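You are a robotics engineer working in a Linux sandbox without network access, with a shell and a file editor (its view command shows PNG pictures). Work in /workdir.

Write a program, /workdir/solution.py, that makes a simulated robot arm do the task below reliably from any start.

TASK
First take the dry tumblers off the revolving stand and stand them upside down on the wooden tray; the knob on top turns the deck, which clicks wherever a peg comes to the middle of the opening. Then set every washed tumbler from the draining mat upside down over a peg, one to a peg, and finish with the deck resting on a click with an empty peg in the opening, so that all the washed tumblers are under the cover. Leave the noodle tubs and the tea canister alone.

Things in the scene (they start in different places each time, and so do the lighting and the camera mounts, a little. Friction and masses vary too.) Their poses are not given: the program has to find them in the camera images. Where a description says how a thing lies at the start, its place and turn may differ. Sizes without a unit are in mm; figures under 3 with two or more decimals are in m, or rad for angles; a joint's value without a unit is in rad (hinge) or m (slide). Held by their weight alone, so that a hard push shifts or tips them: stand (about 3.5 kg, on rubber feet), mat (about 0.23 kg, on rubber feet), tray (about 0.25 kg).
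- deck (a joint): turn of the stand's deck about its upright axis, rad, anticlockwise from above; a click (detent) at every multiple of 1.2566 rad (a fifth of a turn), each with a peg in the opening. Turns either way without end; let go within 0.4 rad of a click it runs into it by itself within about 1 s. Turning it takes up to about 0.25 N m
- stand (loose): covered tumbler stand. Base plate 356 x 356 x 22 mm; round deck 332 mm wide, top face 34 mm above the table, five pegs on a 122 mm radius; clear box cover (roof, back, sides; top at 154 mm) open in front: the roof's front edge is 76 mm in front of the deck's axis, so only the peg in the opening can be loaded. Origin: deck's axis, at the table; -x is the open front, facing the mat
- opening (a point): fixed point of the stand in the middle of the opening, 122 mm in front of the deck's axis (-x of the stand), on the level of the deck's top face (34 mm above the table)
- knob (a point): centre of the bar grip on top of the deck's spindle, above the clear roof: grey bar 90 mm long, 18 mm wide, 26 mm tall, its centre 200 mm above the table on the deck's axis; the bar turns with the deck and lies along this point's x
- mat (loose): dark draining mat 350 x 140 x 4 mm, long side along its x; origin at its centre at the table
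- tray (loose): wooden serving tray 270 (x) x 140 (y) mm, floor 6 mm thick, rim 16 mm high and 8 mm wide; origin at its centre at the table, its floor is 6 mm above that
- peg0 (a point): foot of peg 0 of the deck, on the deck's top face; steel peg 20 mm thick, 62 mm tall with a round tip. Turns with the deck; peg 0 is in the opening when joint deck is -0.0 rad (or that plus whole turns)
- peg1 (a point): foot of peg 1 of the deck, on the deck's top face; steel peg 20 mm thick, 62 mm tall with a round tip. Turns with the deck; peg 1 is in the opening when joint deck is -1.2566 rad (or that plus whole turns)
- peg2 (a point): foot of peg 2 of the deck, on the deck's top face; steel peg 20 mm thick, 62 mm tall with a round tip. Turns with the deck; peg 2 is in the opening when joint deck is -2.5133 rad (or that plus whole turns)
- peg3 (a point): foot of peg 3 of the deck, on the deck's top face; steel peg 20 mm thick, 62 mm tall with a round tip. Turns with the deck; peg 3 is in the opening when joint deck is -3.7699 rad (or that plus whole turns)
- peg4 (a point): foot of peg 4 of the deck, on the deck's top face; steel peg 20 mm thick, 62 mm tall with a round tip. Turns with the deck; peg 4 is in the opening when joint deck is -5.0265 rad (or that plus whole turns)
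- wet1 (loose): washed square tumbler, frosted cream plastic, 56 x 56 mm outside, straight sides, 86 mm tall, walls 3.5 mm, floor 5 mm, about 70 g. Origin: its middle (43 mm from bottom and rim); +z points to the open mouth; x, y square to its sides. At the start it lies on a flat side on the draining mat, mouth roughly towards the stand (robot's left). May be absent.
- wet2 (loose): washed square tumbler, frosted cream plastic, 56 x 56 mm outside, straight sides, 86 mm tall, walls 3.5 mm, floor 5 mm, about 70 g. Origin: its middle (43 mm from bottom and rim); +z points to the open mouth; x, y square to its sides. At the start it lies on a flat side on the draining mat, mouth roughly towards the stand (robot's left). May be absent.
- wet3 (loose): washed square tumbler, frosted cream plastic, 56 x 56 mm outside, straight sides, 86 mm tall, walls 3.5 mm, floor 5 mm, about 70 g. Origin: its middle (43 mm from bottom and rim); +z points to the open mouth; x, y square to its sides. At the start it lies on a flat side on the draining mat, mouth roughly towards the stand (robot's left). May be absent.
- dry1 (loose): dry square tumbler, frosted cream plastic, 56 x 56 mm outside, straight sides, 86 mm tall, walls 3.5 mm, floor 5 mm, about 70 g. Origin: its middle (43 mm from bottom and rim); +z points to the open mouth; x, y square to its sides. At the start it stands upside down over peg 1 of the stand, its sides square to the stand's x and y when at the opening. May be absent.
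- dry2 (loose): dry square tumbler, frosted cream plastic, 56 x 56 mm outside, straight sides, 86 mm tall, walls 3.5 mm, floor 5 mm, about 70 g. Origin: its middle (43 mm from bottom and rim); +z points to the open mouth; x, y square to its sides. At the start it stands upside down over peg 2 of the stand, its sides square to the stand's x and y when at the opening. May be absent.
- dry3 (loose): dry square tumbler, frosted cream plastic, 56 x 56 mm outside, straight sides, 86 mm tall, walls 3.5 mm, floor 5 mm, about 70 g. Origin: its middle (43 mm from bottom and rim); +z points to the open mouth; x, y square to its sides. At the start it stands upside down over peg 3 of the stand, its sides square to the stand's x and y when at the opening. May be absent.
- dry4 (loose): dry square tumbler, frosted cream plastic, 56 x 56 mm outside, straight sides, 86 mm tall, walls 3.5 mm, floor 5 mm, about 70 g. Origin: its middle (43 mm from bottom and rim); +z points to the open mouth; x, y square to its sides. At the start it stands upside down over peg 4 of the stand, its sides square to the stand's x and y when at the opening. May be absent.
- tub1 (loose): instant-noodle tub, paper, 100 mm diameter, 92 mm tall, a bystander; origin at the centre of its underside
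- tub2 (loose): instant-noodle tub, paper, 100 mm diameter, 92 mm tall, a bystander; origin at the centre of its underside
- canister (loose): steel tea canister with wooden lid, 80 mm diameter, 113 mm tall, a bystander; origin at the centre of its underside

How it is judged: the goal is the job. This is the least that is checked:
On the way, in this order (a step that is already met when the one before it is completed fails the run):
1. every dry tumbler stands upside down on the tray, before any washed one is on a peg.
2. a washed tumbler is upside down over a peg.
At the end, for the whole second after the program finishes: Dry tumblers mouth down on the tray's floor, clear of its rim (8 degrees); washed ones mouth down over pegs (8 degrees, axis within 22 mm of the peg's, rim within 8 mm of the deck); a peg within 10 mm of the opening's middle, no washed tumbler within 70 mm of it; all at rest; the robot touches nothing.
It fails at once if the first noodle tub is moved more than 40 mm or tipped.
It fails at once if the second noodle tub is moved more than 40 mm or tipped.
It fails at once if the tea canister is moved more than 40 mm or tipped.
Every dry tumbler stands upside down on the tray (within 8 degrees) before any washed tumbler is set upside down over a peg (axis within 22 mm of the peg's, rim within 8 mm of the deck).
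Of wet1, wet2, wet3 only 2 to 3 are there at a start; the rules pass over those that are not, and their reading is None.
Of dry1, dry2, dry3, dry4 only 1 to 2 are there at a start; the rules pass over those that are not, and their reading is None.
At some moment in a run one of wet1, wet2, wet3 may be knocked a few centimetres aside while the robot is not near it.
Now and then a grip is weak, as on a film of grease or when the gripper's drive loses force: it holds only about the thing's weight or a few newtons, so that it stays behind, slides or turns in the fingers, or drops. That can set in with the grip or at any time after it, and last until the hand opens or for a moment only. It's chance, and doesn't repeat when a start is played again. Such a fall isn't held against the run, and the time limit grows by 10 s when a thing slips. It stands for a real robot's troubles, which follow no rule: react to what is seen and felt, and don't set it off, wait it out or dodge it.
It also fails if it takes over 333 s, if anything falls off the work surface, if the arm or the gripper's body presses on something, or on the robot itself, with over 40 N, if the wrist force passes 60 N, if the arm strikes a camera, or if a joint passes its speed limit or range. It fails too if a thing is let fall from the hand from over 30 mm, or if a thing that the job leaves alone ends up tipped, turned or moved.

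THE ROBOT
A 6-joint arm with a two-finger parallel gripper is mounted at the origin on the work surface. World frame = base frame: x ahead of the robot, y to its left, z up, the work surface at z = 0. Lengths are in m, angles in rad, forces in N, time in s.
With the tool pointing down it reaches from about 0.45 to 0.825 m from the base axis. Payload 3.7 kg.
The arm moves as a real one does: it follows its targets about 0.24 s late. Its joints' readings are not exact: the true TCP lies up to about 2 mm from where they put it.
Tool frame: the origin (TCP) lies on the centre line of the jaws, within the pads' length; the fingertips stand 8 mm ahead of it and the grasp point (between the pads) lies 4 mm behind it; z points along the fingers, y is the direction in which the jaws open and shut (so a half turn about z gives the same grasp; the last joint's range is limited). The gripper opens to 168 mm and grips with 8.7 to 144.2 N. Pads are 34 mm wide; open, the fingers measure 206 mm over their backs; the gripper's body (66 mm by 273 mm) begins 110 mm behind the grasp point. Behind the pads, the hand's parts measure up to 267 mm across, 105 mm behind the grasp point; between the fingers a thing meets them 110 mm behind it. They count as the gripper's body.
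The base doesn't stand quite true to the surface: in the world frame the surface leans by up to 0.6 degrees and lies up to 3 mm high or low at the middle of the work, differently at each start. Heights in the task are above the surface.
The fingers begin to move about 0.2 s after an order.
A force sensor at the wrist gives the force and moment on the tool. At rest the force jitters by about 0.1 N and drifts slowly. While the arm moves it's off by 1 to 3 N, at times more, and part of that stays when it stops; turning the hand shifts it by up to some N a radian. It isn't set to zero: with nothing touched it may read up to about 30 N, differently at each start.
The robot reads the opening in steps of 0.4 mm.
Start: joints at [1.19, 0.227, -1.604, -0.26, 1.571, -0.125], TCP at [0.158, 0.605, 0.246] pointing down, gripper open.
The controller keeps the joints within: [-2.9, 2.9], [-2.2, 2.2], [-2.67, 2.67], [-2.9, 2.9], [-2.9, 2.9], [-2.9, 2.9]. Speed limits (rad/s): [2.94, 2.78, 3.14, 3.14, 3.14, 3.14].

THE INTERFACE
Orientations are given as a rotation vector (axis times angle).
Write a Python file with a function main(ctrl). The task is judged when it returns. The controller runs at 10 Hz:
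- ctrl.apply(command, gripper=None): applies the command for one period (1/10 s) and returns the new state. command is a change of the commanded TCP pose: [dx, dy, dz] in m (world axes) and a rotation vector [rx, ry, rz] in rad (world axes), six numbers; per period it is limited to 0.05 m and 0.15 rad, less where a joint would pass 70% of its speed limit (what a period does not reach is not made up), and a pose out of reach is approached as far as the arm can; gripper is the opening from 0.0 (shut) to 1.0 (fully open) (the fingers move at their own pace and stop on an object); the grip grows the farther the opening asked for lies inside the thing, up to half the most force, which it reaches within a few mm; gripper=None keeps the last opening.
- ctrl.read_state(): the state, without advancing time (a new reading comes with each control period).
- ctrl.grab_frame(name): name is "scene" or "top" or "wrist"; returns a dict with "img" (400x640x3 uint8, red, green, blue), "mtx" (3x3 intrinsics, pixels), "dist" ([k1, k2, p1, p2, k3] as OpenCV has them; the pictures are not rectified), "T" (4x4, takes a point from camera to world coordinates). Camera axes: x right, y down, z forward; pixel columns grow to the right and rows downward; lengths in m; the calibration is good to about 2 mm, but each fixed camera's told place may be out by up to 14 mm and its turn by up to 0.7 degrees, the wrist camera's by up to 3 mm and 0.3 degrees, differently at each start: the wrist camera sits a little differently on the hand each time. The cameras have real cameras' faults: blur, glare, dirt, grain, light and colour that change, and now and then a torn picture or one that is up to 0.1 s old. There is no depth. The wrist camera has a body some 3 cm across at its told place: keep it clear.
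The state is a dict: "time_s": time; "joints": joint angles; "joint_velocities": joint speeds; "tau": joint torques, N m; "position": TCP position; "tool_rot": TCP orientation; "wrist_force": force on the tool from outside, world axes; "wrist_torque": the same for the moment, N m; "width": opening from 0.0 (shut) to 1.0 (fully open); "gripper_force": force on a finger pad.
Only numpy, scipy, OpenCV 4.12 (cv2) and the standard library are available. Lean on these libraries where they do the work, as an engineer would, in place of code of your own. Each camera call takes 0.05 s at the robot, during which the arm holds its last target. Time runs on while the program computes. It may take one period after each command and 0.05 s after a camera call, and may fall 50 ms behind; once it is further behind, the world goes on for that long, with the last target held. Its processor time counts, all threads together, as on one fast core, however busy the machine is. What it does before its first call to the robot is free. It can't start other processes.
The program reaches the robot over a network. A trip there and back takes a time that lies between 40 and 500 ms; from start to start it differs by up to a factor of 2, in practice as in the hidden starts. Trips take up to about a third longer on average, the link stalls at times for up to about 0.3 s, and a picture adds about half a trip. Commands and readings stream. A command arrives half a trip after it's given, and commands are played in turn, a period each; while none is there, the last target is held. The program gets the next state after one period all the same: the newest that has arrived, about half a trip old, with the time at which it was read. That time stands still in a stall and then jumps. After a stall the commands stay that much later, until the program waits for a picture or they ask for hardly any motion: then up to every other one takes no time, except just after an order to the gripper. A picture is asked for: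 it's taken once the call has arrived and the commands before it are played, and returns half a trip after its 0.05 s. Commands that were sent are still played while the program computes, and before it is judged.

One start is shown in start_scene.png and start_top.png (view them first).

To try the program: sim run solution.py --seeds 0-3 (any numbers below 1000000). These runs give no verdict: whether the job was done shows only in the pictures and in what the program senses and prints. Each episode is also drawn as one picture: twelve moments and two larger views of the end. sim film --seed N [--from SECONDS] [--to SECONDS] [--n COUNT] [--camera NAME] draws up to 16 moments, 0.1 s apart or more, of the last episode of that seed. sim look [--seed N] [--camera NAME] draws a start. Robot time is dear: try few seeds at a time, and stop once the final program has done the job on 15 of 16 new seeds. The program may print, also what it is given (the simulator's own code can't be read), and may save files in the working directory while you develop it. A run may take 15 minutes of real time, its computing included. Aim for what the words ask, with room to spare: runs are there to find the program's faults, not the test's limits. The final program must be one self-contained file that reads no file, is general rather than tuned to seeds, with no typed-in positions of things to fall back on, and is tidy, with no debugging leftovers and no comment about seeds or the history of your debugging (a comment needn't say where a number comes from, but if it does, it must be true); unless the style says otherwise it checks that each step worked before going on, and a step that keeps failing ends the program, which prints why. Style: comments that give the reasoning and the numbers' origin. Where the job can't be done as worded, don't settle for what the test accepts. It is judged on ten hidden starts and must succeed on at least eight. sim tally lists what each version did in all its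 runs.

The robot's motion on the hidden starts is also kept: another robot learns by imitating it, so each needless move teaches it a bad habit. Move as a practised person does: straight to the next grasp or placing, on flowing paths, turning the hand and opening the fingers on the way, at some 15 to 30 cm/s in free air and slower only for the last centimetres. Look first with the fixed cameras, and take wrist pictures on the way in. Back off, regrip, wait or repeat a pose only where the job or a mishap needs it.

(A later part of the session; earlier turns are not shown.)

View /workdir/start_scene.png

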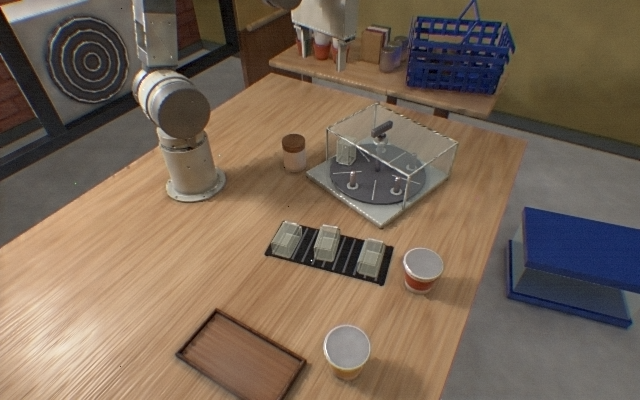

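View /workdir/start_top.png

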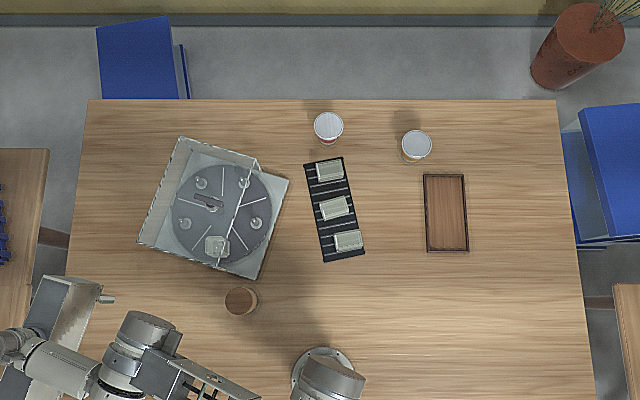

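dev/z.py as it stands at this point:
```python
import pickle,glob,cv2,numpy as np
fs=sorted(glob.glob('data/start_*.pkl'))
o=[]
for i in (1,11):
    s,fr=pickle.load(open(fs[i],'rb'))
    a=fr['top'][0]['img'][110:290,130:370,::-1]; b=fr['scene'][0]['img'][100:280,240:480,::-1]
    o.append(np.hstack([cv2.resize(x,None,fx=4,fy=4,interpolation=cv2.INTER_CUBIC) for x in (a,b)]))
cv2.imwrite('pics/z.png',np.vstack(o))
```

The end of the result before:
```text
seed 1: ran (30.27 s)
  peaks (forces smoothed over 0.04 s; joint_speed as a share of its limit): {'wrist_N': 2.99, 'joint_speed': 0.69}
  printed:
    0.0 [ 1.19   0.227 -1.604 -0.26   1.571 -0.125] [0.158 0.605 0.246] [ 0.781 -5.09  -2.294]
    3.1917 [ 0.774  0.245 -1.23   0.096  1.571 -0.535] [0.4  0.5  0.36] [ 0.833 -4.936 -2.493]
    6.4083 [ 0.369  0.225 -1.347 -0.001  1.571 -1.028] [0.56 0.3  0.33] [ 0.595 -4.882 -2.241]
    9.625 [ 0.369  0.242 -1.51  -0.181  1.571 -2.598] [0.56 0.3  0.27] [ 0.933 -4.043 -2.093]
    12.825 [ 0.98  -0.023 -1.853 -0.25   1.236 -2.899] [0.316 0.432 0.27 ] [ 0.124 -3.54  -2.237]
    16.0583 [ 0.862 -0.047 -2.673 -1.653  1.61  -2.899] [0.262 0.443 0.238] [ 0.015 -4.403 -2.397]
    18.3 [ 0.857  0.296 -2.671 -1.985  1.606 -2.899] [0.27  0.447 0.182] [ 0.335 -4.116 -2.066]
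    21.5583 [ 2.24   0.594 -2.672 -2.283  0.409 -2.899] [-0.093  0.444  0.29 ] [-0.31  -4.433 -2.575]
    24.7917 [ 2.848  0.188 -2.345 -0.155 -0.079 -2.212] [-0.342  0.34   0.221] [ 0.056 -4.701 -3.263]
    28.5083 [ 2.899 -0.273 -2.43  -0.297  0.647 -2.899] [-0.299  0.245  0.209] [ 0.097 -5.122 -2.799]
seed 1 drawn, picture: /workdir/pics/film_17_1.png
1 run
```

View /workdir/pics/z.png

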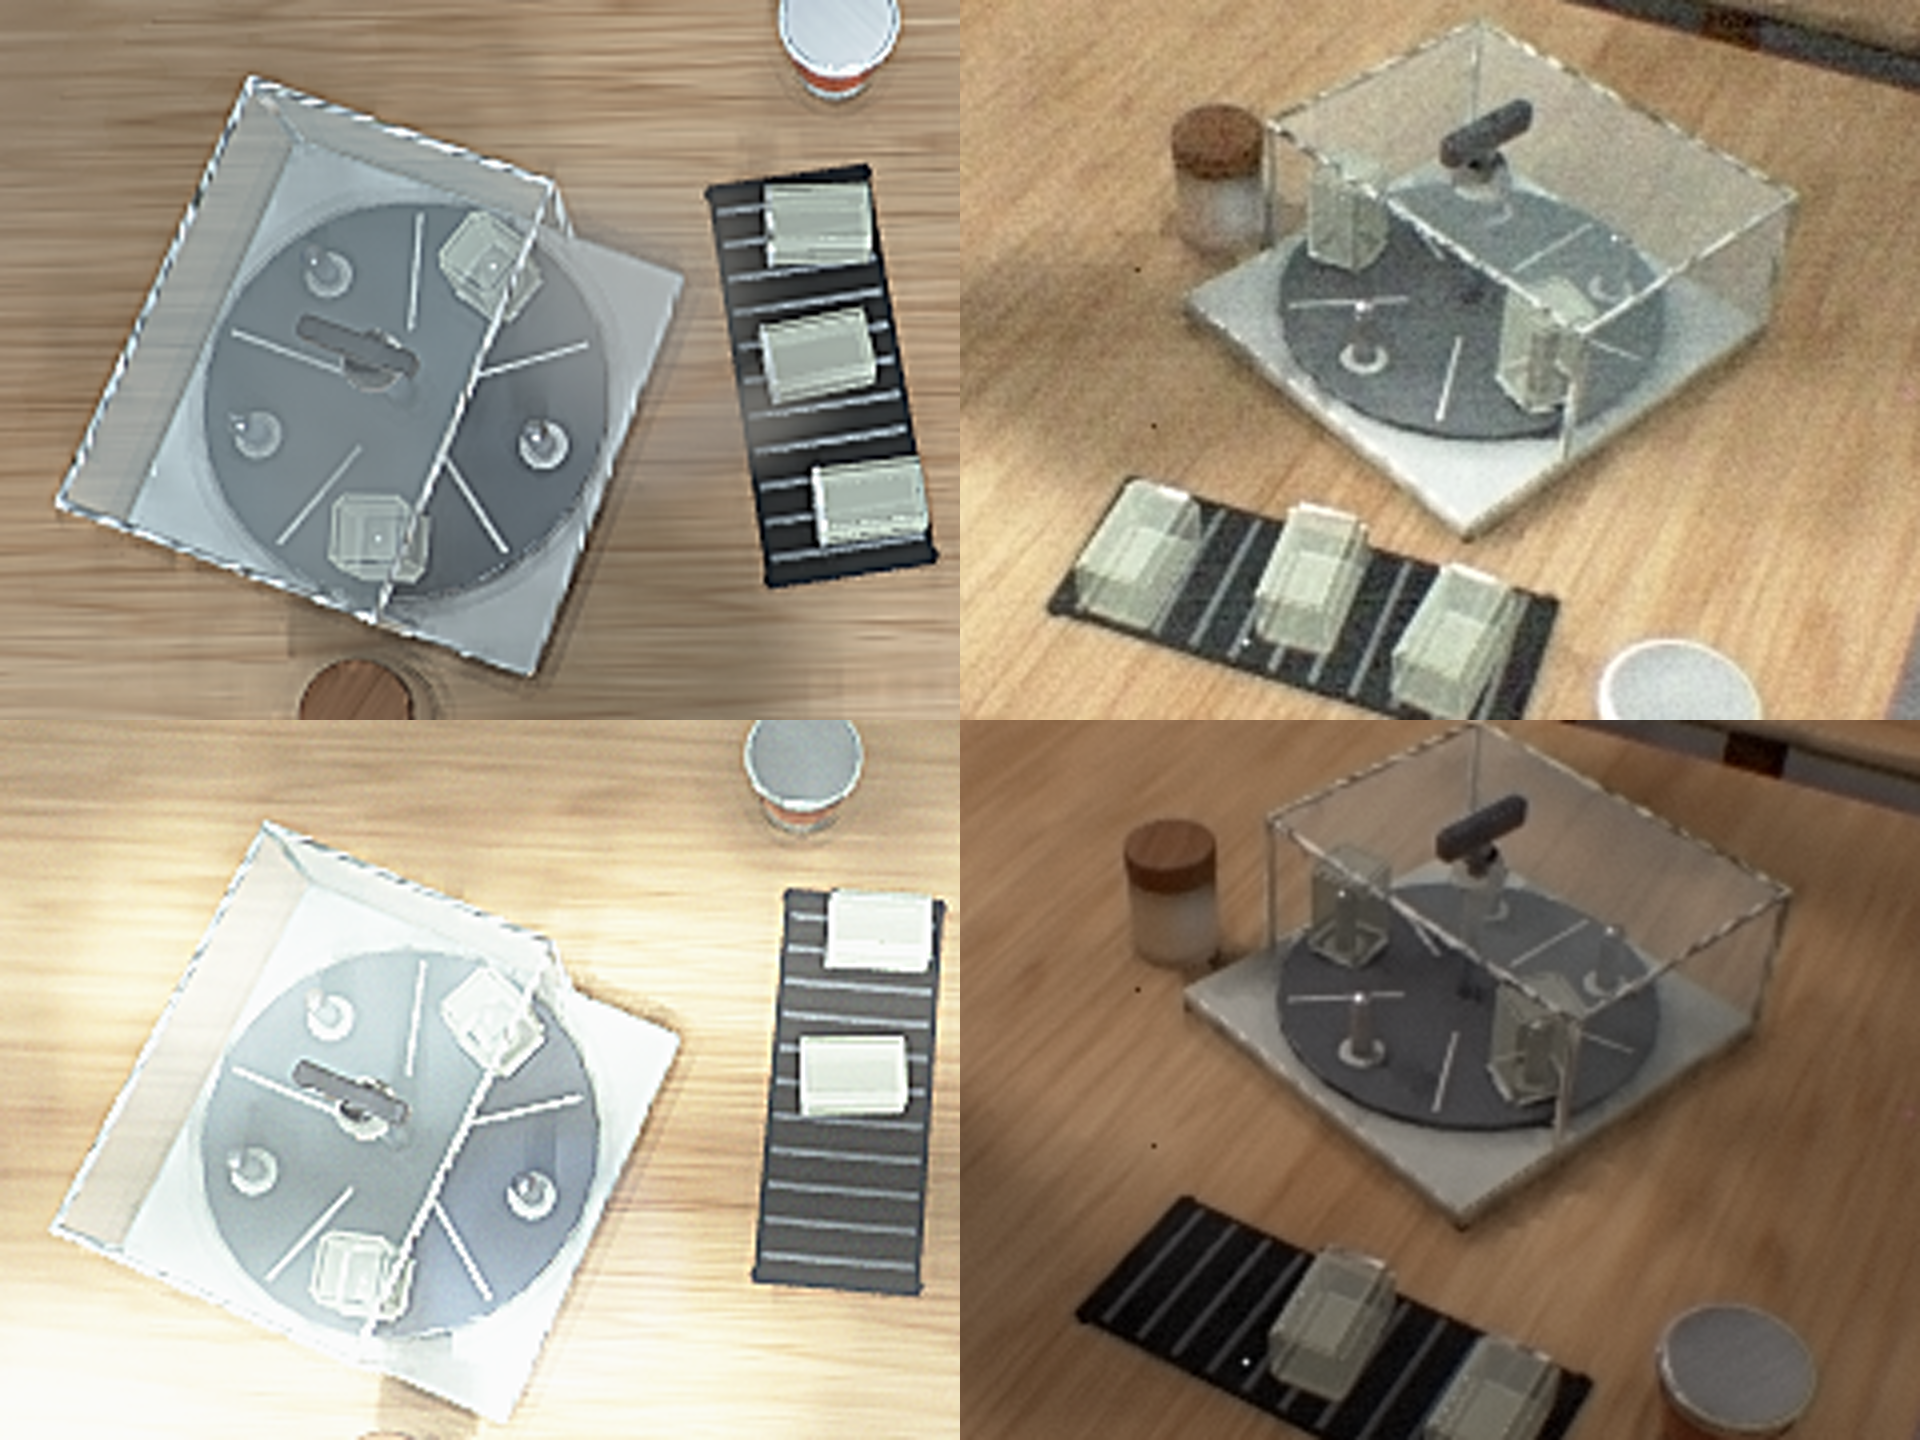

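```bash
cd /workdir; cat > dev/kin.py <<'E'
import pickle,numpy as np,cv2
from scipy.spatial.transform import Rotation as R
from scipy.optimize import least_squares
np.set_printoptions(precision=4,suppress=True,linewidth=160)
log,frames=pickle.load(open('data/probe1.pkl','rb'))
Q=np.array([l[3]['joints'] for l in log]);P=np.array([l[3]['position'] for l in log]);Rr=R.from_rotvec([l[3]['tool_rot'] for l in log])
import itertools
best=[]
A={'x':[1,0,0],'y':[0,1,0],'z':[0,0,1]}
for a5,a6 in itertools.product('xyz','xyz'):
  for sg in itertools.product([1,-1],repeat=4):
    ax=np.array([[0,0,1],[0,1,0],[0,sg[0],0],[0,sg[1],0],np.array(A[a5])*sg[2],np.array(A[a6])*sg[3]],float)
    r=R.identity(len(Q))
    for j in range(6): r=r*R.from_rotvec(Q[:,j,None]*ax[j])
    t=r.inv()*Rr; best.append((np.mean((t*t.mean().inv()).magnitude()),ax,t.mean().as_matrix()))
best.sort(key=lambda b:b[0])
for b in best[:3]:print(*b,sep='\n')
ax=best[0][1]
r=R.identity(len(Q));M=[r.as_matrix()]
for j in range(6): r=r*R.from_rotvec(Q[:,j,None]*ax[j]);M.append(r.as_matrix())
M=np.concatenate(M,2).reshape(-1,21)
x,*_=np.linalg.lstsq(M,P.ravel(),rcond=1e-5);print(x.reshape(7,3),np.abs(M@x-P.ravel()).max())
for l in log[:32]: print(l[0],l[3]['time_s'],l[3]['position'],l[3]['wrist_force'],l[3]['width'])
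for l in log[28:50]: print(l[3]['time_s'],l[3]['width'])
for s,f in frames:
    T=np.eye(4);T[:3,:3]=R.from_rotvec(s['tool_rot']).as_matrix();T[:3,3]=s['position']
    print((np.linalg.inv(T)@f['wrist']['T'])[:3].ravel())
cv2.imwrite('pics/z.png',np.vstack([np.hstack([frames[i][1][n]['img'][...,::-1] for n in ('wrist','scene','top')]) for i in (1,2,3)]))
E
python3 dev/kin.py
```

View /workdir/pics/z.png

```text
7.949046189359332e-16
[[ 0.  0.  1.]
 [ 0.  1.  0.]
 [ 0. -1.  0.]
 [ 0.  1.  0.]
 [ 0.  0.  1.]
 [ 0. -1.  0.]]
[[-0. -1. -0.]
 [ 0.  0. -1.]
 [ 1. -0.  0.]]
0.6863334841140573
[[ 0.  0.  1.]
 [ 0.  1.  0.]
 [ 0. -1.  0.]
 [ 0.  1.  0.]
 [ 1.  0.  0.]
 [ 1.  0.  0.]]
[[-0.0189  0.367   0.93  ]
 [ 0.9492 -0.2857  0.132 ]
 [ 0.3142  0.8852 -0.343 ]]
0.69169124752991
[[ 0.  0.  1.]
 [ 0.  1.  0.]
 [ 0. -1.  0.]
 [ 0.  1.  0.]
 [ 0.  1.  0.]
 [ 0.  0.  1.]]
[[-0.963  -0.2362 -0.1296]
 [ 0.169  -0.9042  0.3923]
 [-0.2099  0.3559  0.9107]]
[[-0.      0.      0.1548]
 [ 0.      0.0195  0.1548]
 [ 0.      0.0195  0.3346]
 [ 0.      0.0195  0.3257]
 [ 0.      0.0195  0.1151]
 [ 0.     -0.1527  0.1151]
 [ 0.     -0.1527 -0.    ]] 1.2212453270876722e-15
[0.1598 0.6038 0.2472] 0.4833 [0.1581 0.6045 0.2463] [ 0.8066 -5.1323 -2.3152] 1.0000476133793597
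[0.1648 0.6016 0.2495] 0.5833 [0.1581 0.6045 0.2464] [ 0.7902 -4.906  -2.4141] 1.0000476133793597
[0.1728 0.5982 0.2532] 0.6917 [0.1588 0.6044 0.247 ] [ 0.2831 -4.627  -2.7928] 1.0000476133793597
[0.1832 0.5937 0.2582] 0.7833 [0.1613 0.6032 0.2481] [ 0.0926 -4.5913 -3.0568] 1.0000476133793597
[0.1959 0.5882 0.2641] 0.8917 [0.1674 0.6006 0.2509] [ 0.0789 -4.8719 -2.6766] 1.0000476133793597
[0.2103 0.582  0.2709] 0.9917 [0.1759 0.5971 0.2549] [ 0.3166 -4.9696 -2.4507] 1.0000476133793597
[0.2262 0.5751 0.2784] 1.0917 [0.1866 0.5926 0.26  ] [-0.5191 -4.3247 -2.4085] 1.0000476133793597
[0.2432 0.5677 0.2864] 1.1833 [0.1982 0.5877 0.2654] [-0.5154 -4.9164 -2.9335] 1.0000476133793597
[0.2609 0.5601 0.2947] 1.2917 [0.2138 0.5811 0.2727] [ 0.3285 -4.9503 -1.5055] 1.0000476133793597
[0.279  0.5523 0.3032] 1.3917 [0.2296 0.5744 0.2801] [ 1.291  -4.4279 -2.6686] 1.0000476133793597
[0.2971 0.5445 0.3117] 1.4667 [0.242  0.5692 0.2859] [ 1.196  -4.1655 -3.0748] 1.0000476133793597
[0.3148 0.5368 0.32  ] 1.5917 [0.2629 0.5602 0.2957] [-0.1882 -3.5965 -3.1801] 1.0000476133793597
[0.3318 0.5295 0.328 ] 1.6833 [0.2788 0.5533 0.3032] [ 0.3238 -4.7699 -2.6203] 1.0000476133793597
[0.3477 0.5226 0.3355] 1.7917 [0.298  0.5451 0.3131] [-0.2674 -4.1511 -1.6337] 1.0000476133793597
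[0.3622 0.5163 0.3422] 1.8917 [0.3154 0.5375 0.3215] [ 0.5937 -5.102  -1.1878] 1.0000476133793597
[0.3748 0.5109 0.3482] 1.9833 [0.3308 0.5308 0.3286] [ 0.6233 -5.0272 -1.9285] 1.0000476133793597
[0.3853 0.5064 0.3531] 2.075 [0.3452 0.5244 0.3353] [ 1.7961 -4.8522 -2.2562] 1.0000476133793597
[0.3932 0.5029 0.3568] 2.1917 [0.3619 0.517  0.3431] [ 2.0858 -3.9839 -2.6398] 1.0000476133793597
[0.3982 0.5008 0.3592] 2.2833 [0.3733 0.512  0.3483] [ 2.1449 -4.9583 -1.2181] 1.0000476133793597
[0.4  0.5  0.36] 2.3917 [0.3841 0.5073 0.3529] [ 1.7322 -4.9016 -1.4944] 1.0000476133793597
[0.4  0.5  0.36] 2.4917 [0.3914 0.5041 0.3559] [ 1.6864 -4.8328 -2.0891] 1.0000476133793597
[0.4  0.5  0.36] 2.5917 [0.3959 0.502  0.358 ] [ 1.5136 -4.7085 -2.1874] 1.0000476133793597
[0.4  0.5  0.36] 2.6917 [0.398  0.5011 0.3591] [ 1.0642 -5.2235 -2.1167] 1.0000476133793597
[0.4  0.5  0.36] 2.7917 [0.3988 0.5007 0.3597] [ 0.8179 -4.9165 -2.1715] 1.0000476133793597
[0.4  0.5  0.36] 2.8833 [0.3992 0.5005 0.36  ] [ 0.5782 -4.7956 -2.231 ] 1.0000476133793597
[0.4  0.5  0.36] 2.9917 [0.3995 0.5004 0.3601] [ 0.5674 -4.9893 -2.3562] 1.0000476133793597
[0.4  0.5  0.36] 3.0833 [0.3997 0.5003 0.3601] [ 0.8119 -5.     -2.3608] 1.0000476133793597
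[0.4  0.5  0.36] 3.1917 [0.3999 0.5002 0.3601] [ 0.8331 -4.9365 -2.4925] 1.0000476133793597
[0.4012 0.4985 0.3598] 3.7167 [0.4001 0.5001 0.3601] [ 0.6703 -4.9418 -2.2976] 1.0000476133793597
[0.4045 0.4944 0.3592] 3.8167 [0.4002 0.5001 0.3602] [ 0.8705 -4.7499 -2.4651] 1.0000476133793597
[0.4097 0.4879 0.3582] 3.9167 [0.4008 0.4995 0.3601] [ 0.1314 -4.1769 -2.0514] 0.9853410308296632
[0.4166 0.4792 0.3569] 4.0167 [0.4027 0.497  0.3592] [ 0.1622 -4.1493 -2.7462] 0.9076062373526962
3.7167 1.0000476133793597
3.8167 1.0000476133793597
3.9167 0.9853410308296632
4.0167 0.9076062373526962
4.1083 0.823568622783002
4.2083 0.7311272467563386
4.3167 0.6302821092727057
4.4167 0.5378407332460422
4.5167 0.4453993572193786
4.6167 0.3508570408284728
4.7 0.3088382335436258
4.8083 0.30043447208665636
4.9167 0.30043447208665636
5.0083 0.30043447208665636
5.1167 0.30043447208665636
5.2083 0.30043447208665636
5.3167 0.30043447208665636
5.4083 0.30043447208665636
5.5083 0.30043447208665636
5.6167 0.30043447208665636
5.7167 0.30043447208665636
5.8083 0.30043447208665636
[ 0.0007 -0.9663 -0.2576  0.0867  1.      0.0006  0.0004 -0.0193 -0.0002 -0.2576  0.9663 -0.211 ]
[ 0.0006 -0.9663 -0.2575  0.0867  1.      0.0005  0.0004 -0.0192 -0.0002 -0.2575  0.9663 -0.211 ]
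[ 0.0006 -0.9663 -0.2576  0.0866  1.      0.0005  0.0003 -0.0193 -0.0001 -0.2576  0.9663 -0.211 ]
[ 0.0007 -0.9663 -0.2575  0.0867  1.      0.0006  0.0004 -0.0193 -0.0002 -0.2575  0.9663 -0.211 ]
[ 0.0009 -0.9662 -0.2577  0.0868  1.      0.0009  0.0004 -0.0193 -0.0002 -0.2577  0.9662 -0.211 ]
[ 0.0006 -0.9662 -0.2577  0.0866  1.      0.0005  0.0004 -0.0193 -0.0002 -0.2577  0.9662 -0.2109]
[ 0.0007 -0.9663 -0.2573  0.0868  1.      0.0006  0.0003 -0.0194 -0.0001 -0.2573  0.9663 -0.2109]
[ 0.0008 -0.9662 -0.2578  0.0867  1.      0.0007  0.0005 -0.0193 -0.0003 -0.2578  0.9662 -0.2111]
[ 0.0003 -0.9663 -0.2573  0.0866  1.      0.0002  0.0002 -0.0194 -0.0001 -0.2573  0.9663 -0.2109]
[ 0.0006 -0.9663 -0.2576  0.0867  1.      0.0005  0.0004 -0.0194 -0.0003 -0.2576  0.9663 -0.211 ]
```

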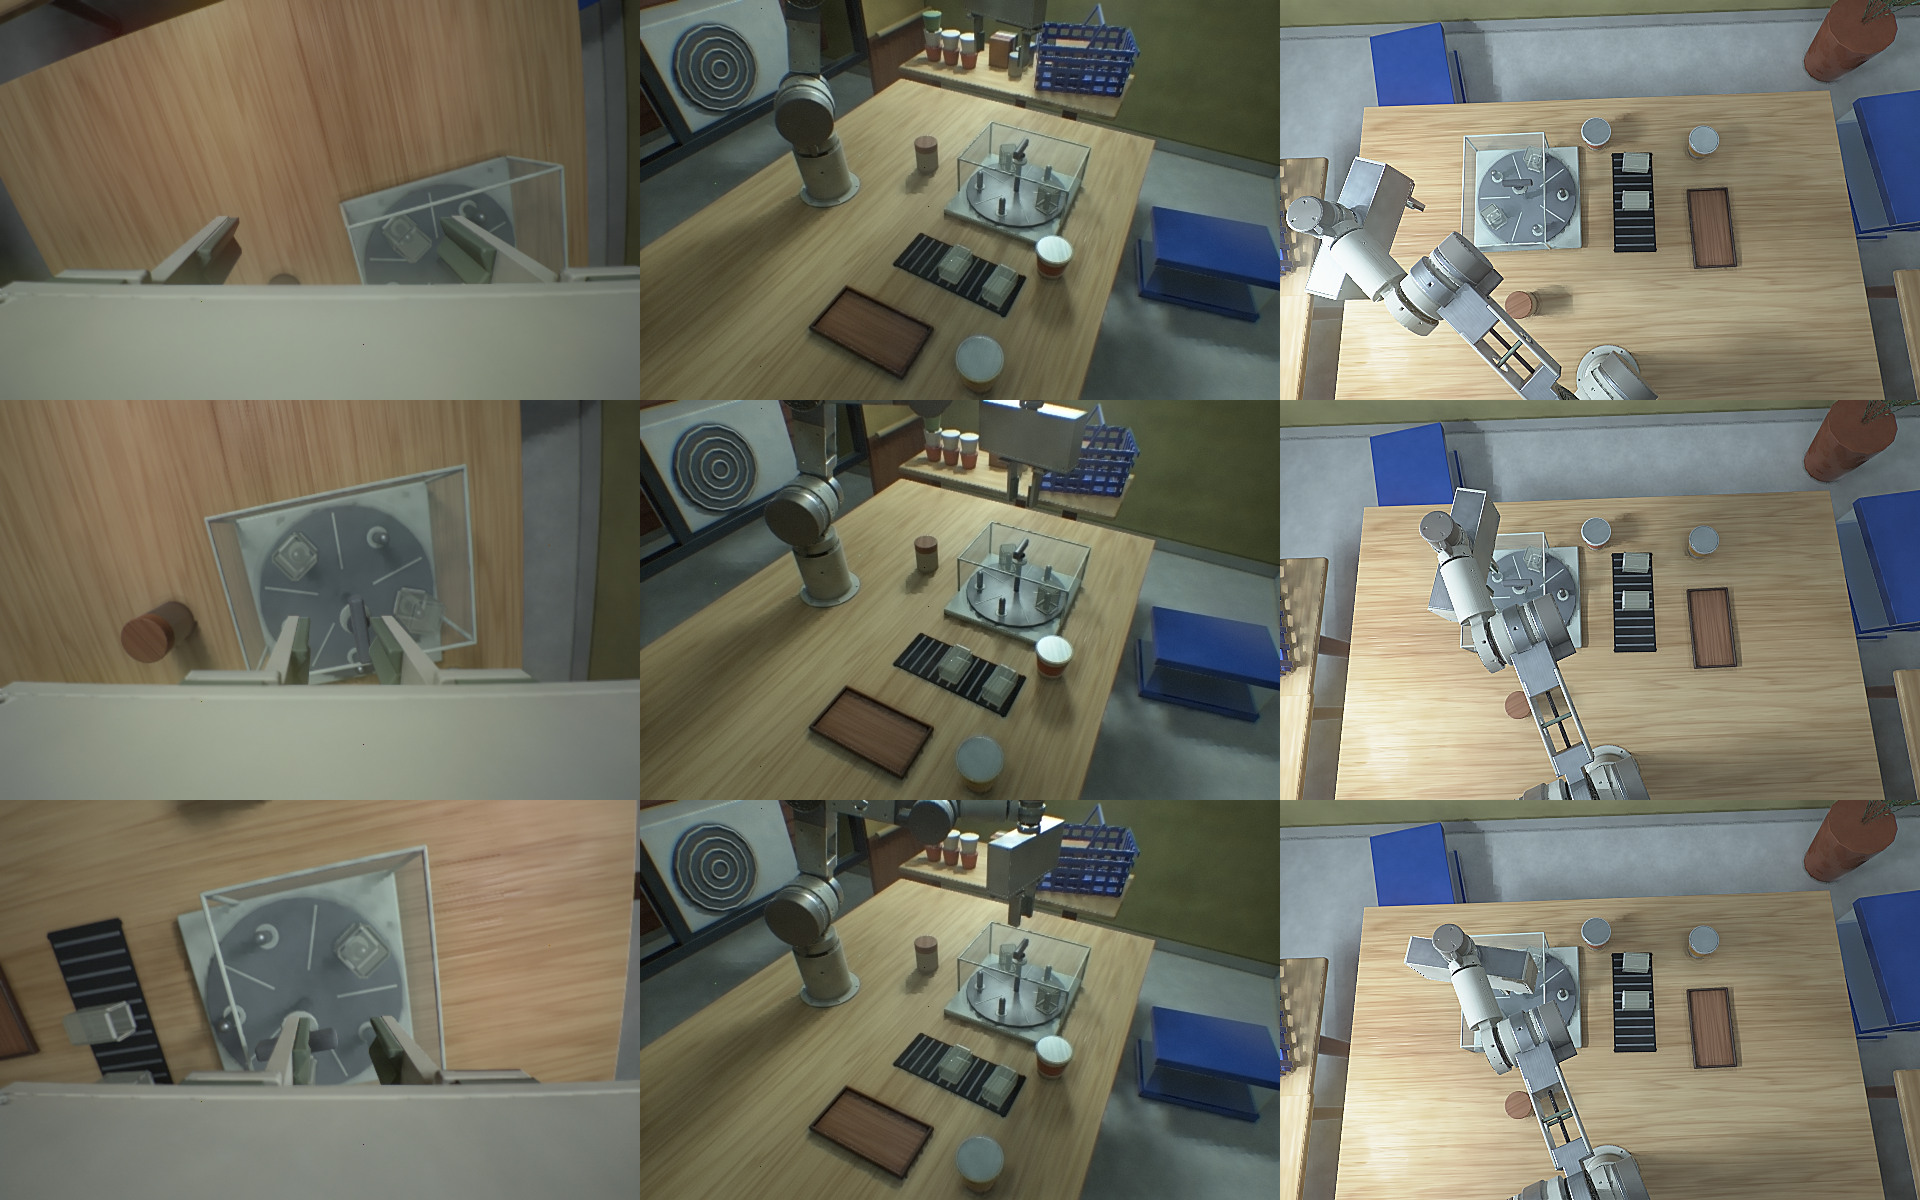

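```bash
cd /workdir; cat > dev/rect.py <<'E'
import pickle,glob,cv2,numpy as np
def proj(f,P):
    T=f['T'];c=(P-T[:3,3])@T[:3,:3];x=c[...,:2]/c[...,2:];r=(x**2).sum(-1,keepdims=True);d=f['dist']
    x=x*(1+d[0]*r+d[1]*r*r);return x*[f['mtx'][0,0],f['mtx'][1,1]]+f['mtx'][:2,2]
def rect(f,x0,x1,y0,y1,z,res):
    X,Y=np.meshgrid(np.arange(x1,x0,-res),np.arange(y1,y0,-res),indexing='ij')
    uv=proj(f,np.stack([X,Y,X*0+z],-1)).astype('f4')
    return cv2.remap(f['img'],uv[...,0],uv[...,1],cv2.INTER_CUBIC)[...,::-1].copy()
if __name__=='__main__':
    log,frames=pickle.load(open('data/probe1.pkl','rb'))
    o=[rect(frames[i][1]['wrist'],.35,.85,.1,.6,.034,.0005) for i in (2,3)]
    cv2.imwrite('pics/z.png',np.hstack(o))
E
python3 dev/rect.py
```

View /workdir/pics/z.png

View /workdir/pics/film_17_1.png

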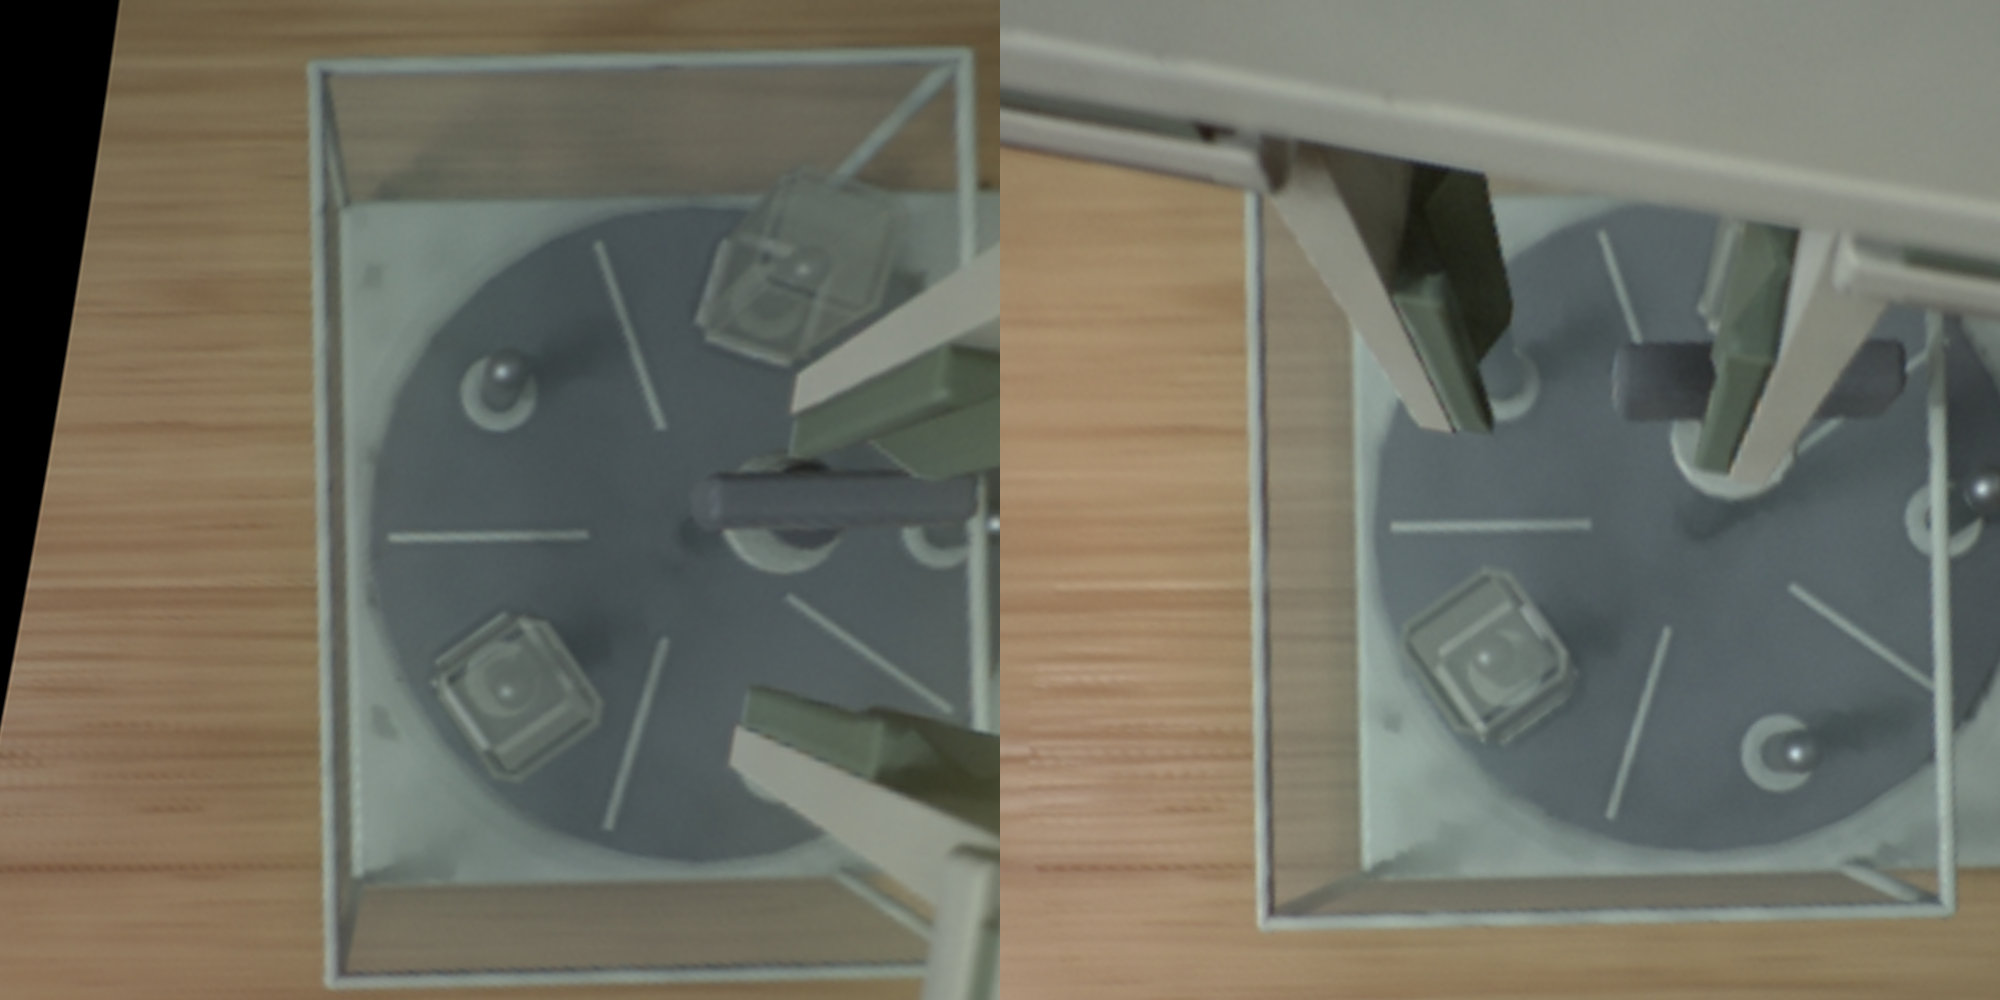

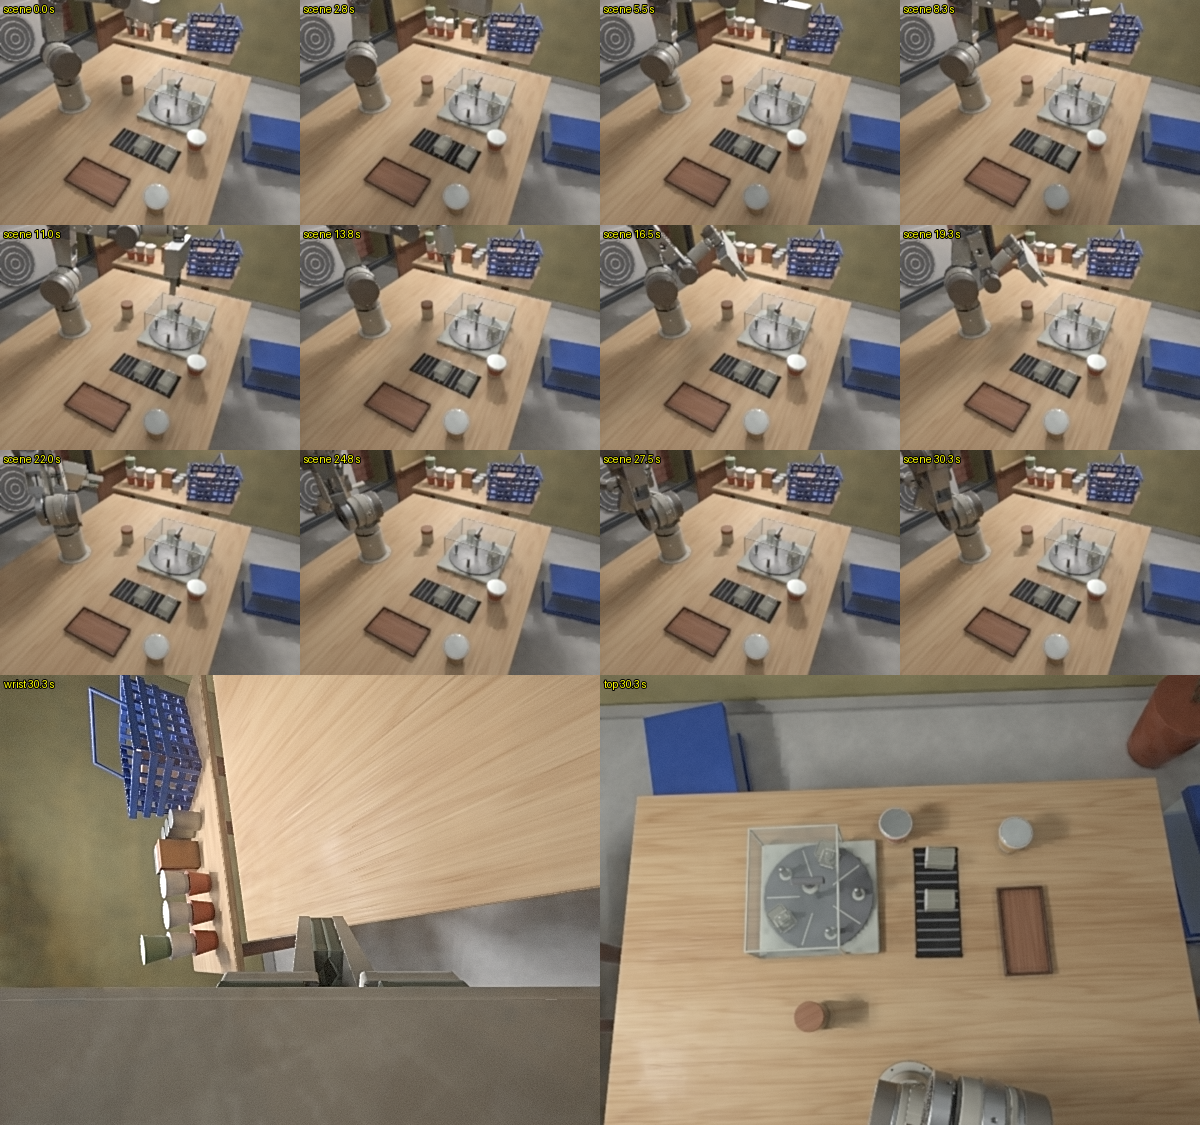

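```bash
cd /workdir; cat > dev/z.py <<'E'
import pickle,glob,cv2,numpy as np,sys
sys.path.insert(0,'dev');from rect import *
from scipy.spatial.transform import Rotation as R
fs=sorted(glob.glob('data/start_*.pkl'))
o=[]
for i in (0,1,4,9,11,13):
    s,fr=pickle.load(open(fs[i],'rb'));f=fr['wrist'][0]
    a=cv2.resize(f['img'][190:310,130:570,::-1],None,fx=3,fy=3,interpolation=cv2.INTER_CUBIC)
    M=R.from_rotvec(s['tool_rot']).as_matrix()
    for P in [(.017,y*g,z) for g in (1,-1) for y in (.084,.103) for z in (.008,-.03)]+[(.033,0,-.114)]:
        u=(proj(f,M@P+s['position'])-[130,190]+.5)*3-.5;cv2.circle(a,tuple(np.int32(np.round(u))),2,(0,0,255),-1)
    o.append(a)
cv2.imwrite('pics/z.png',np.vstack(o))
E
python3 dev/z.py
```

View /workdir/pics/z.png

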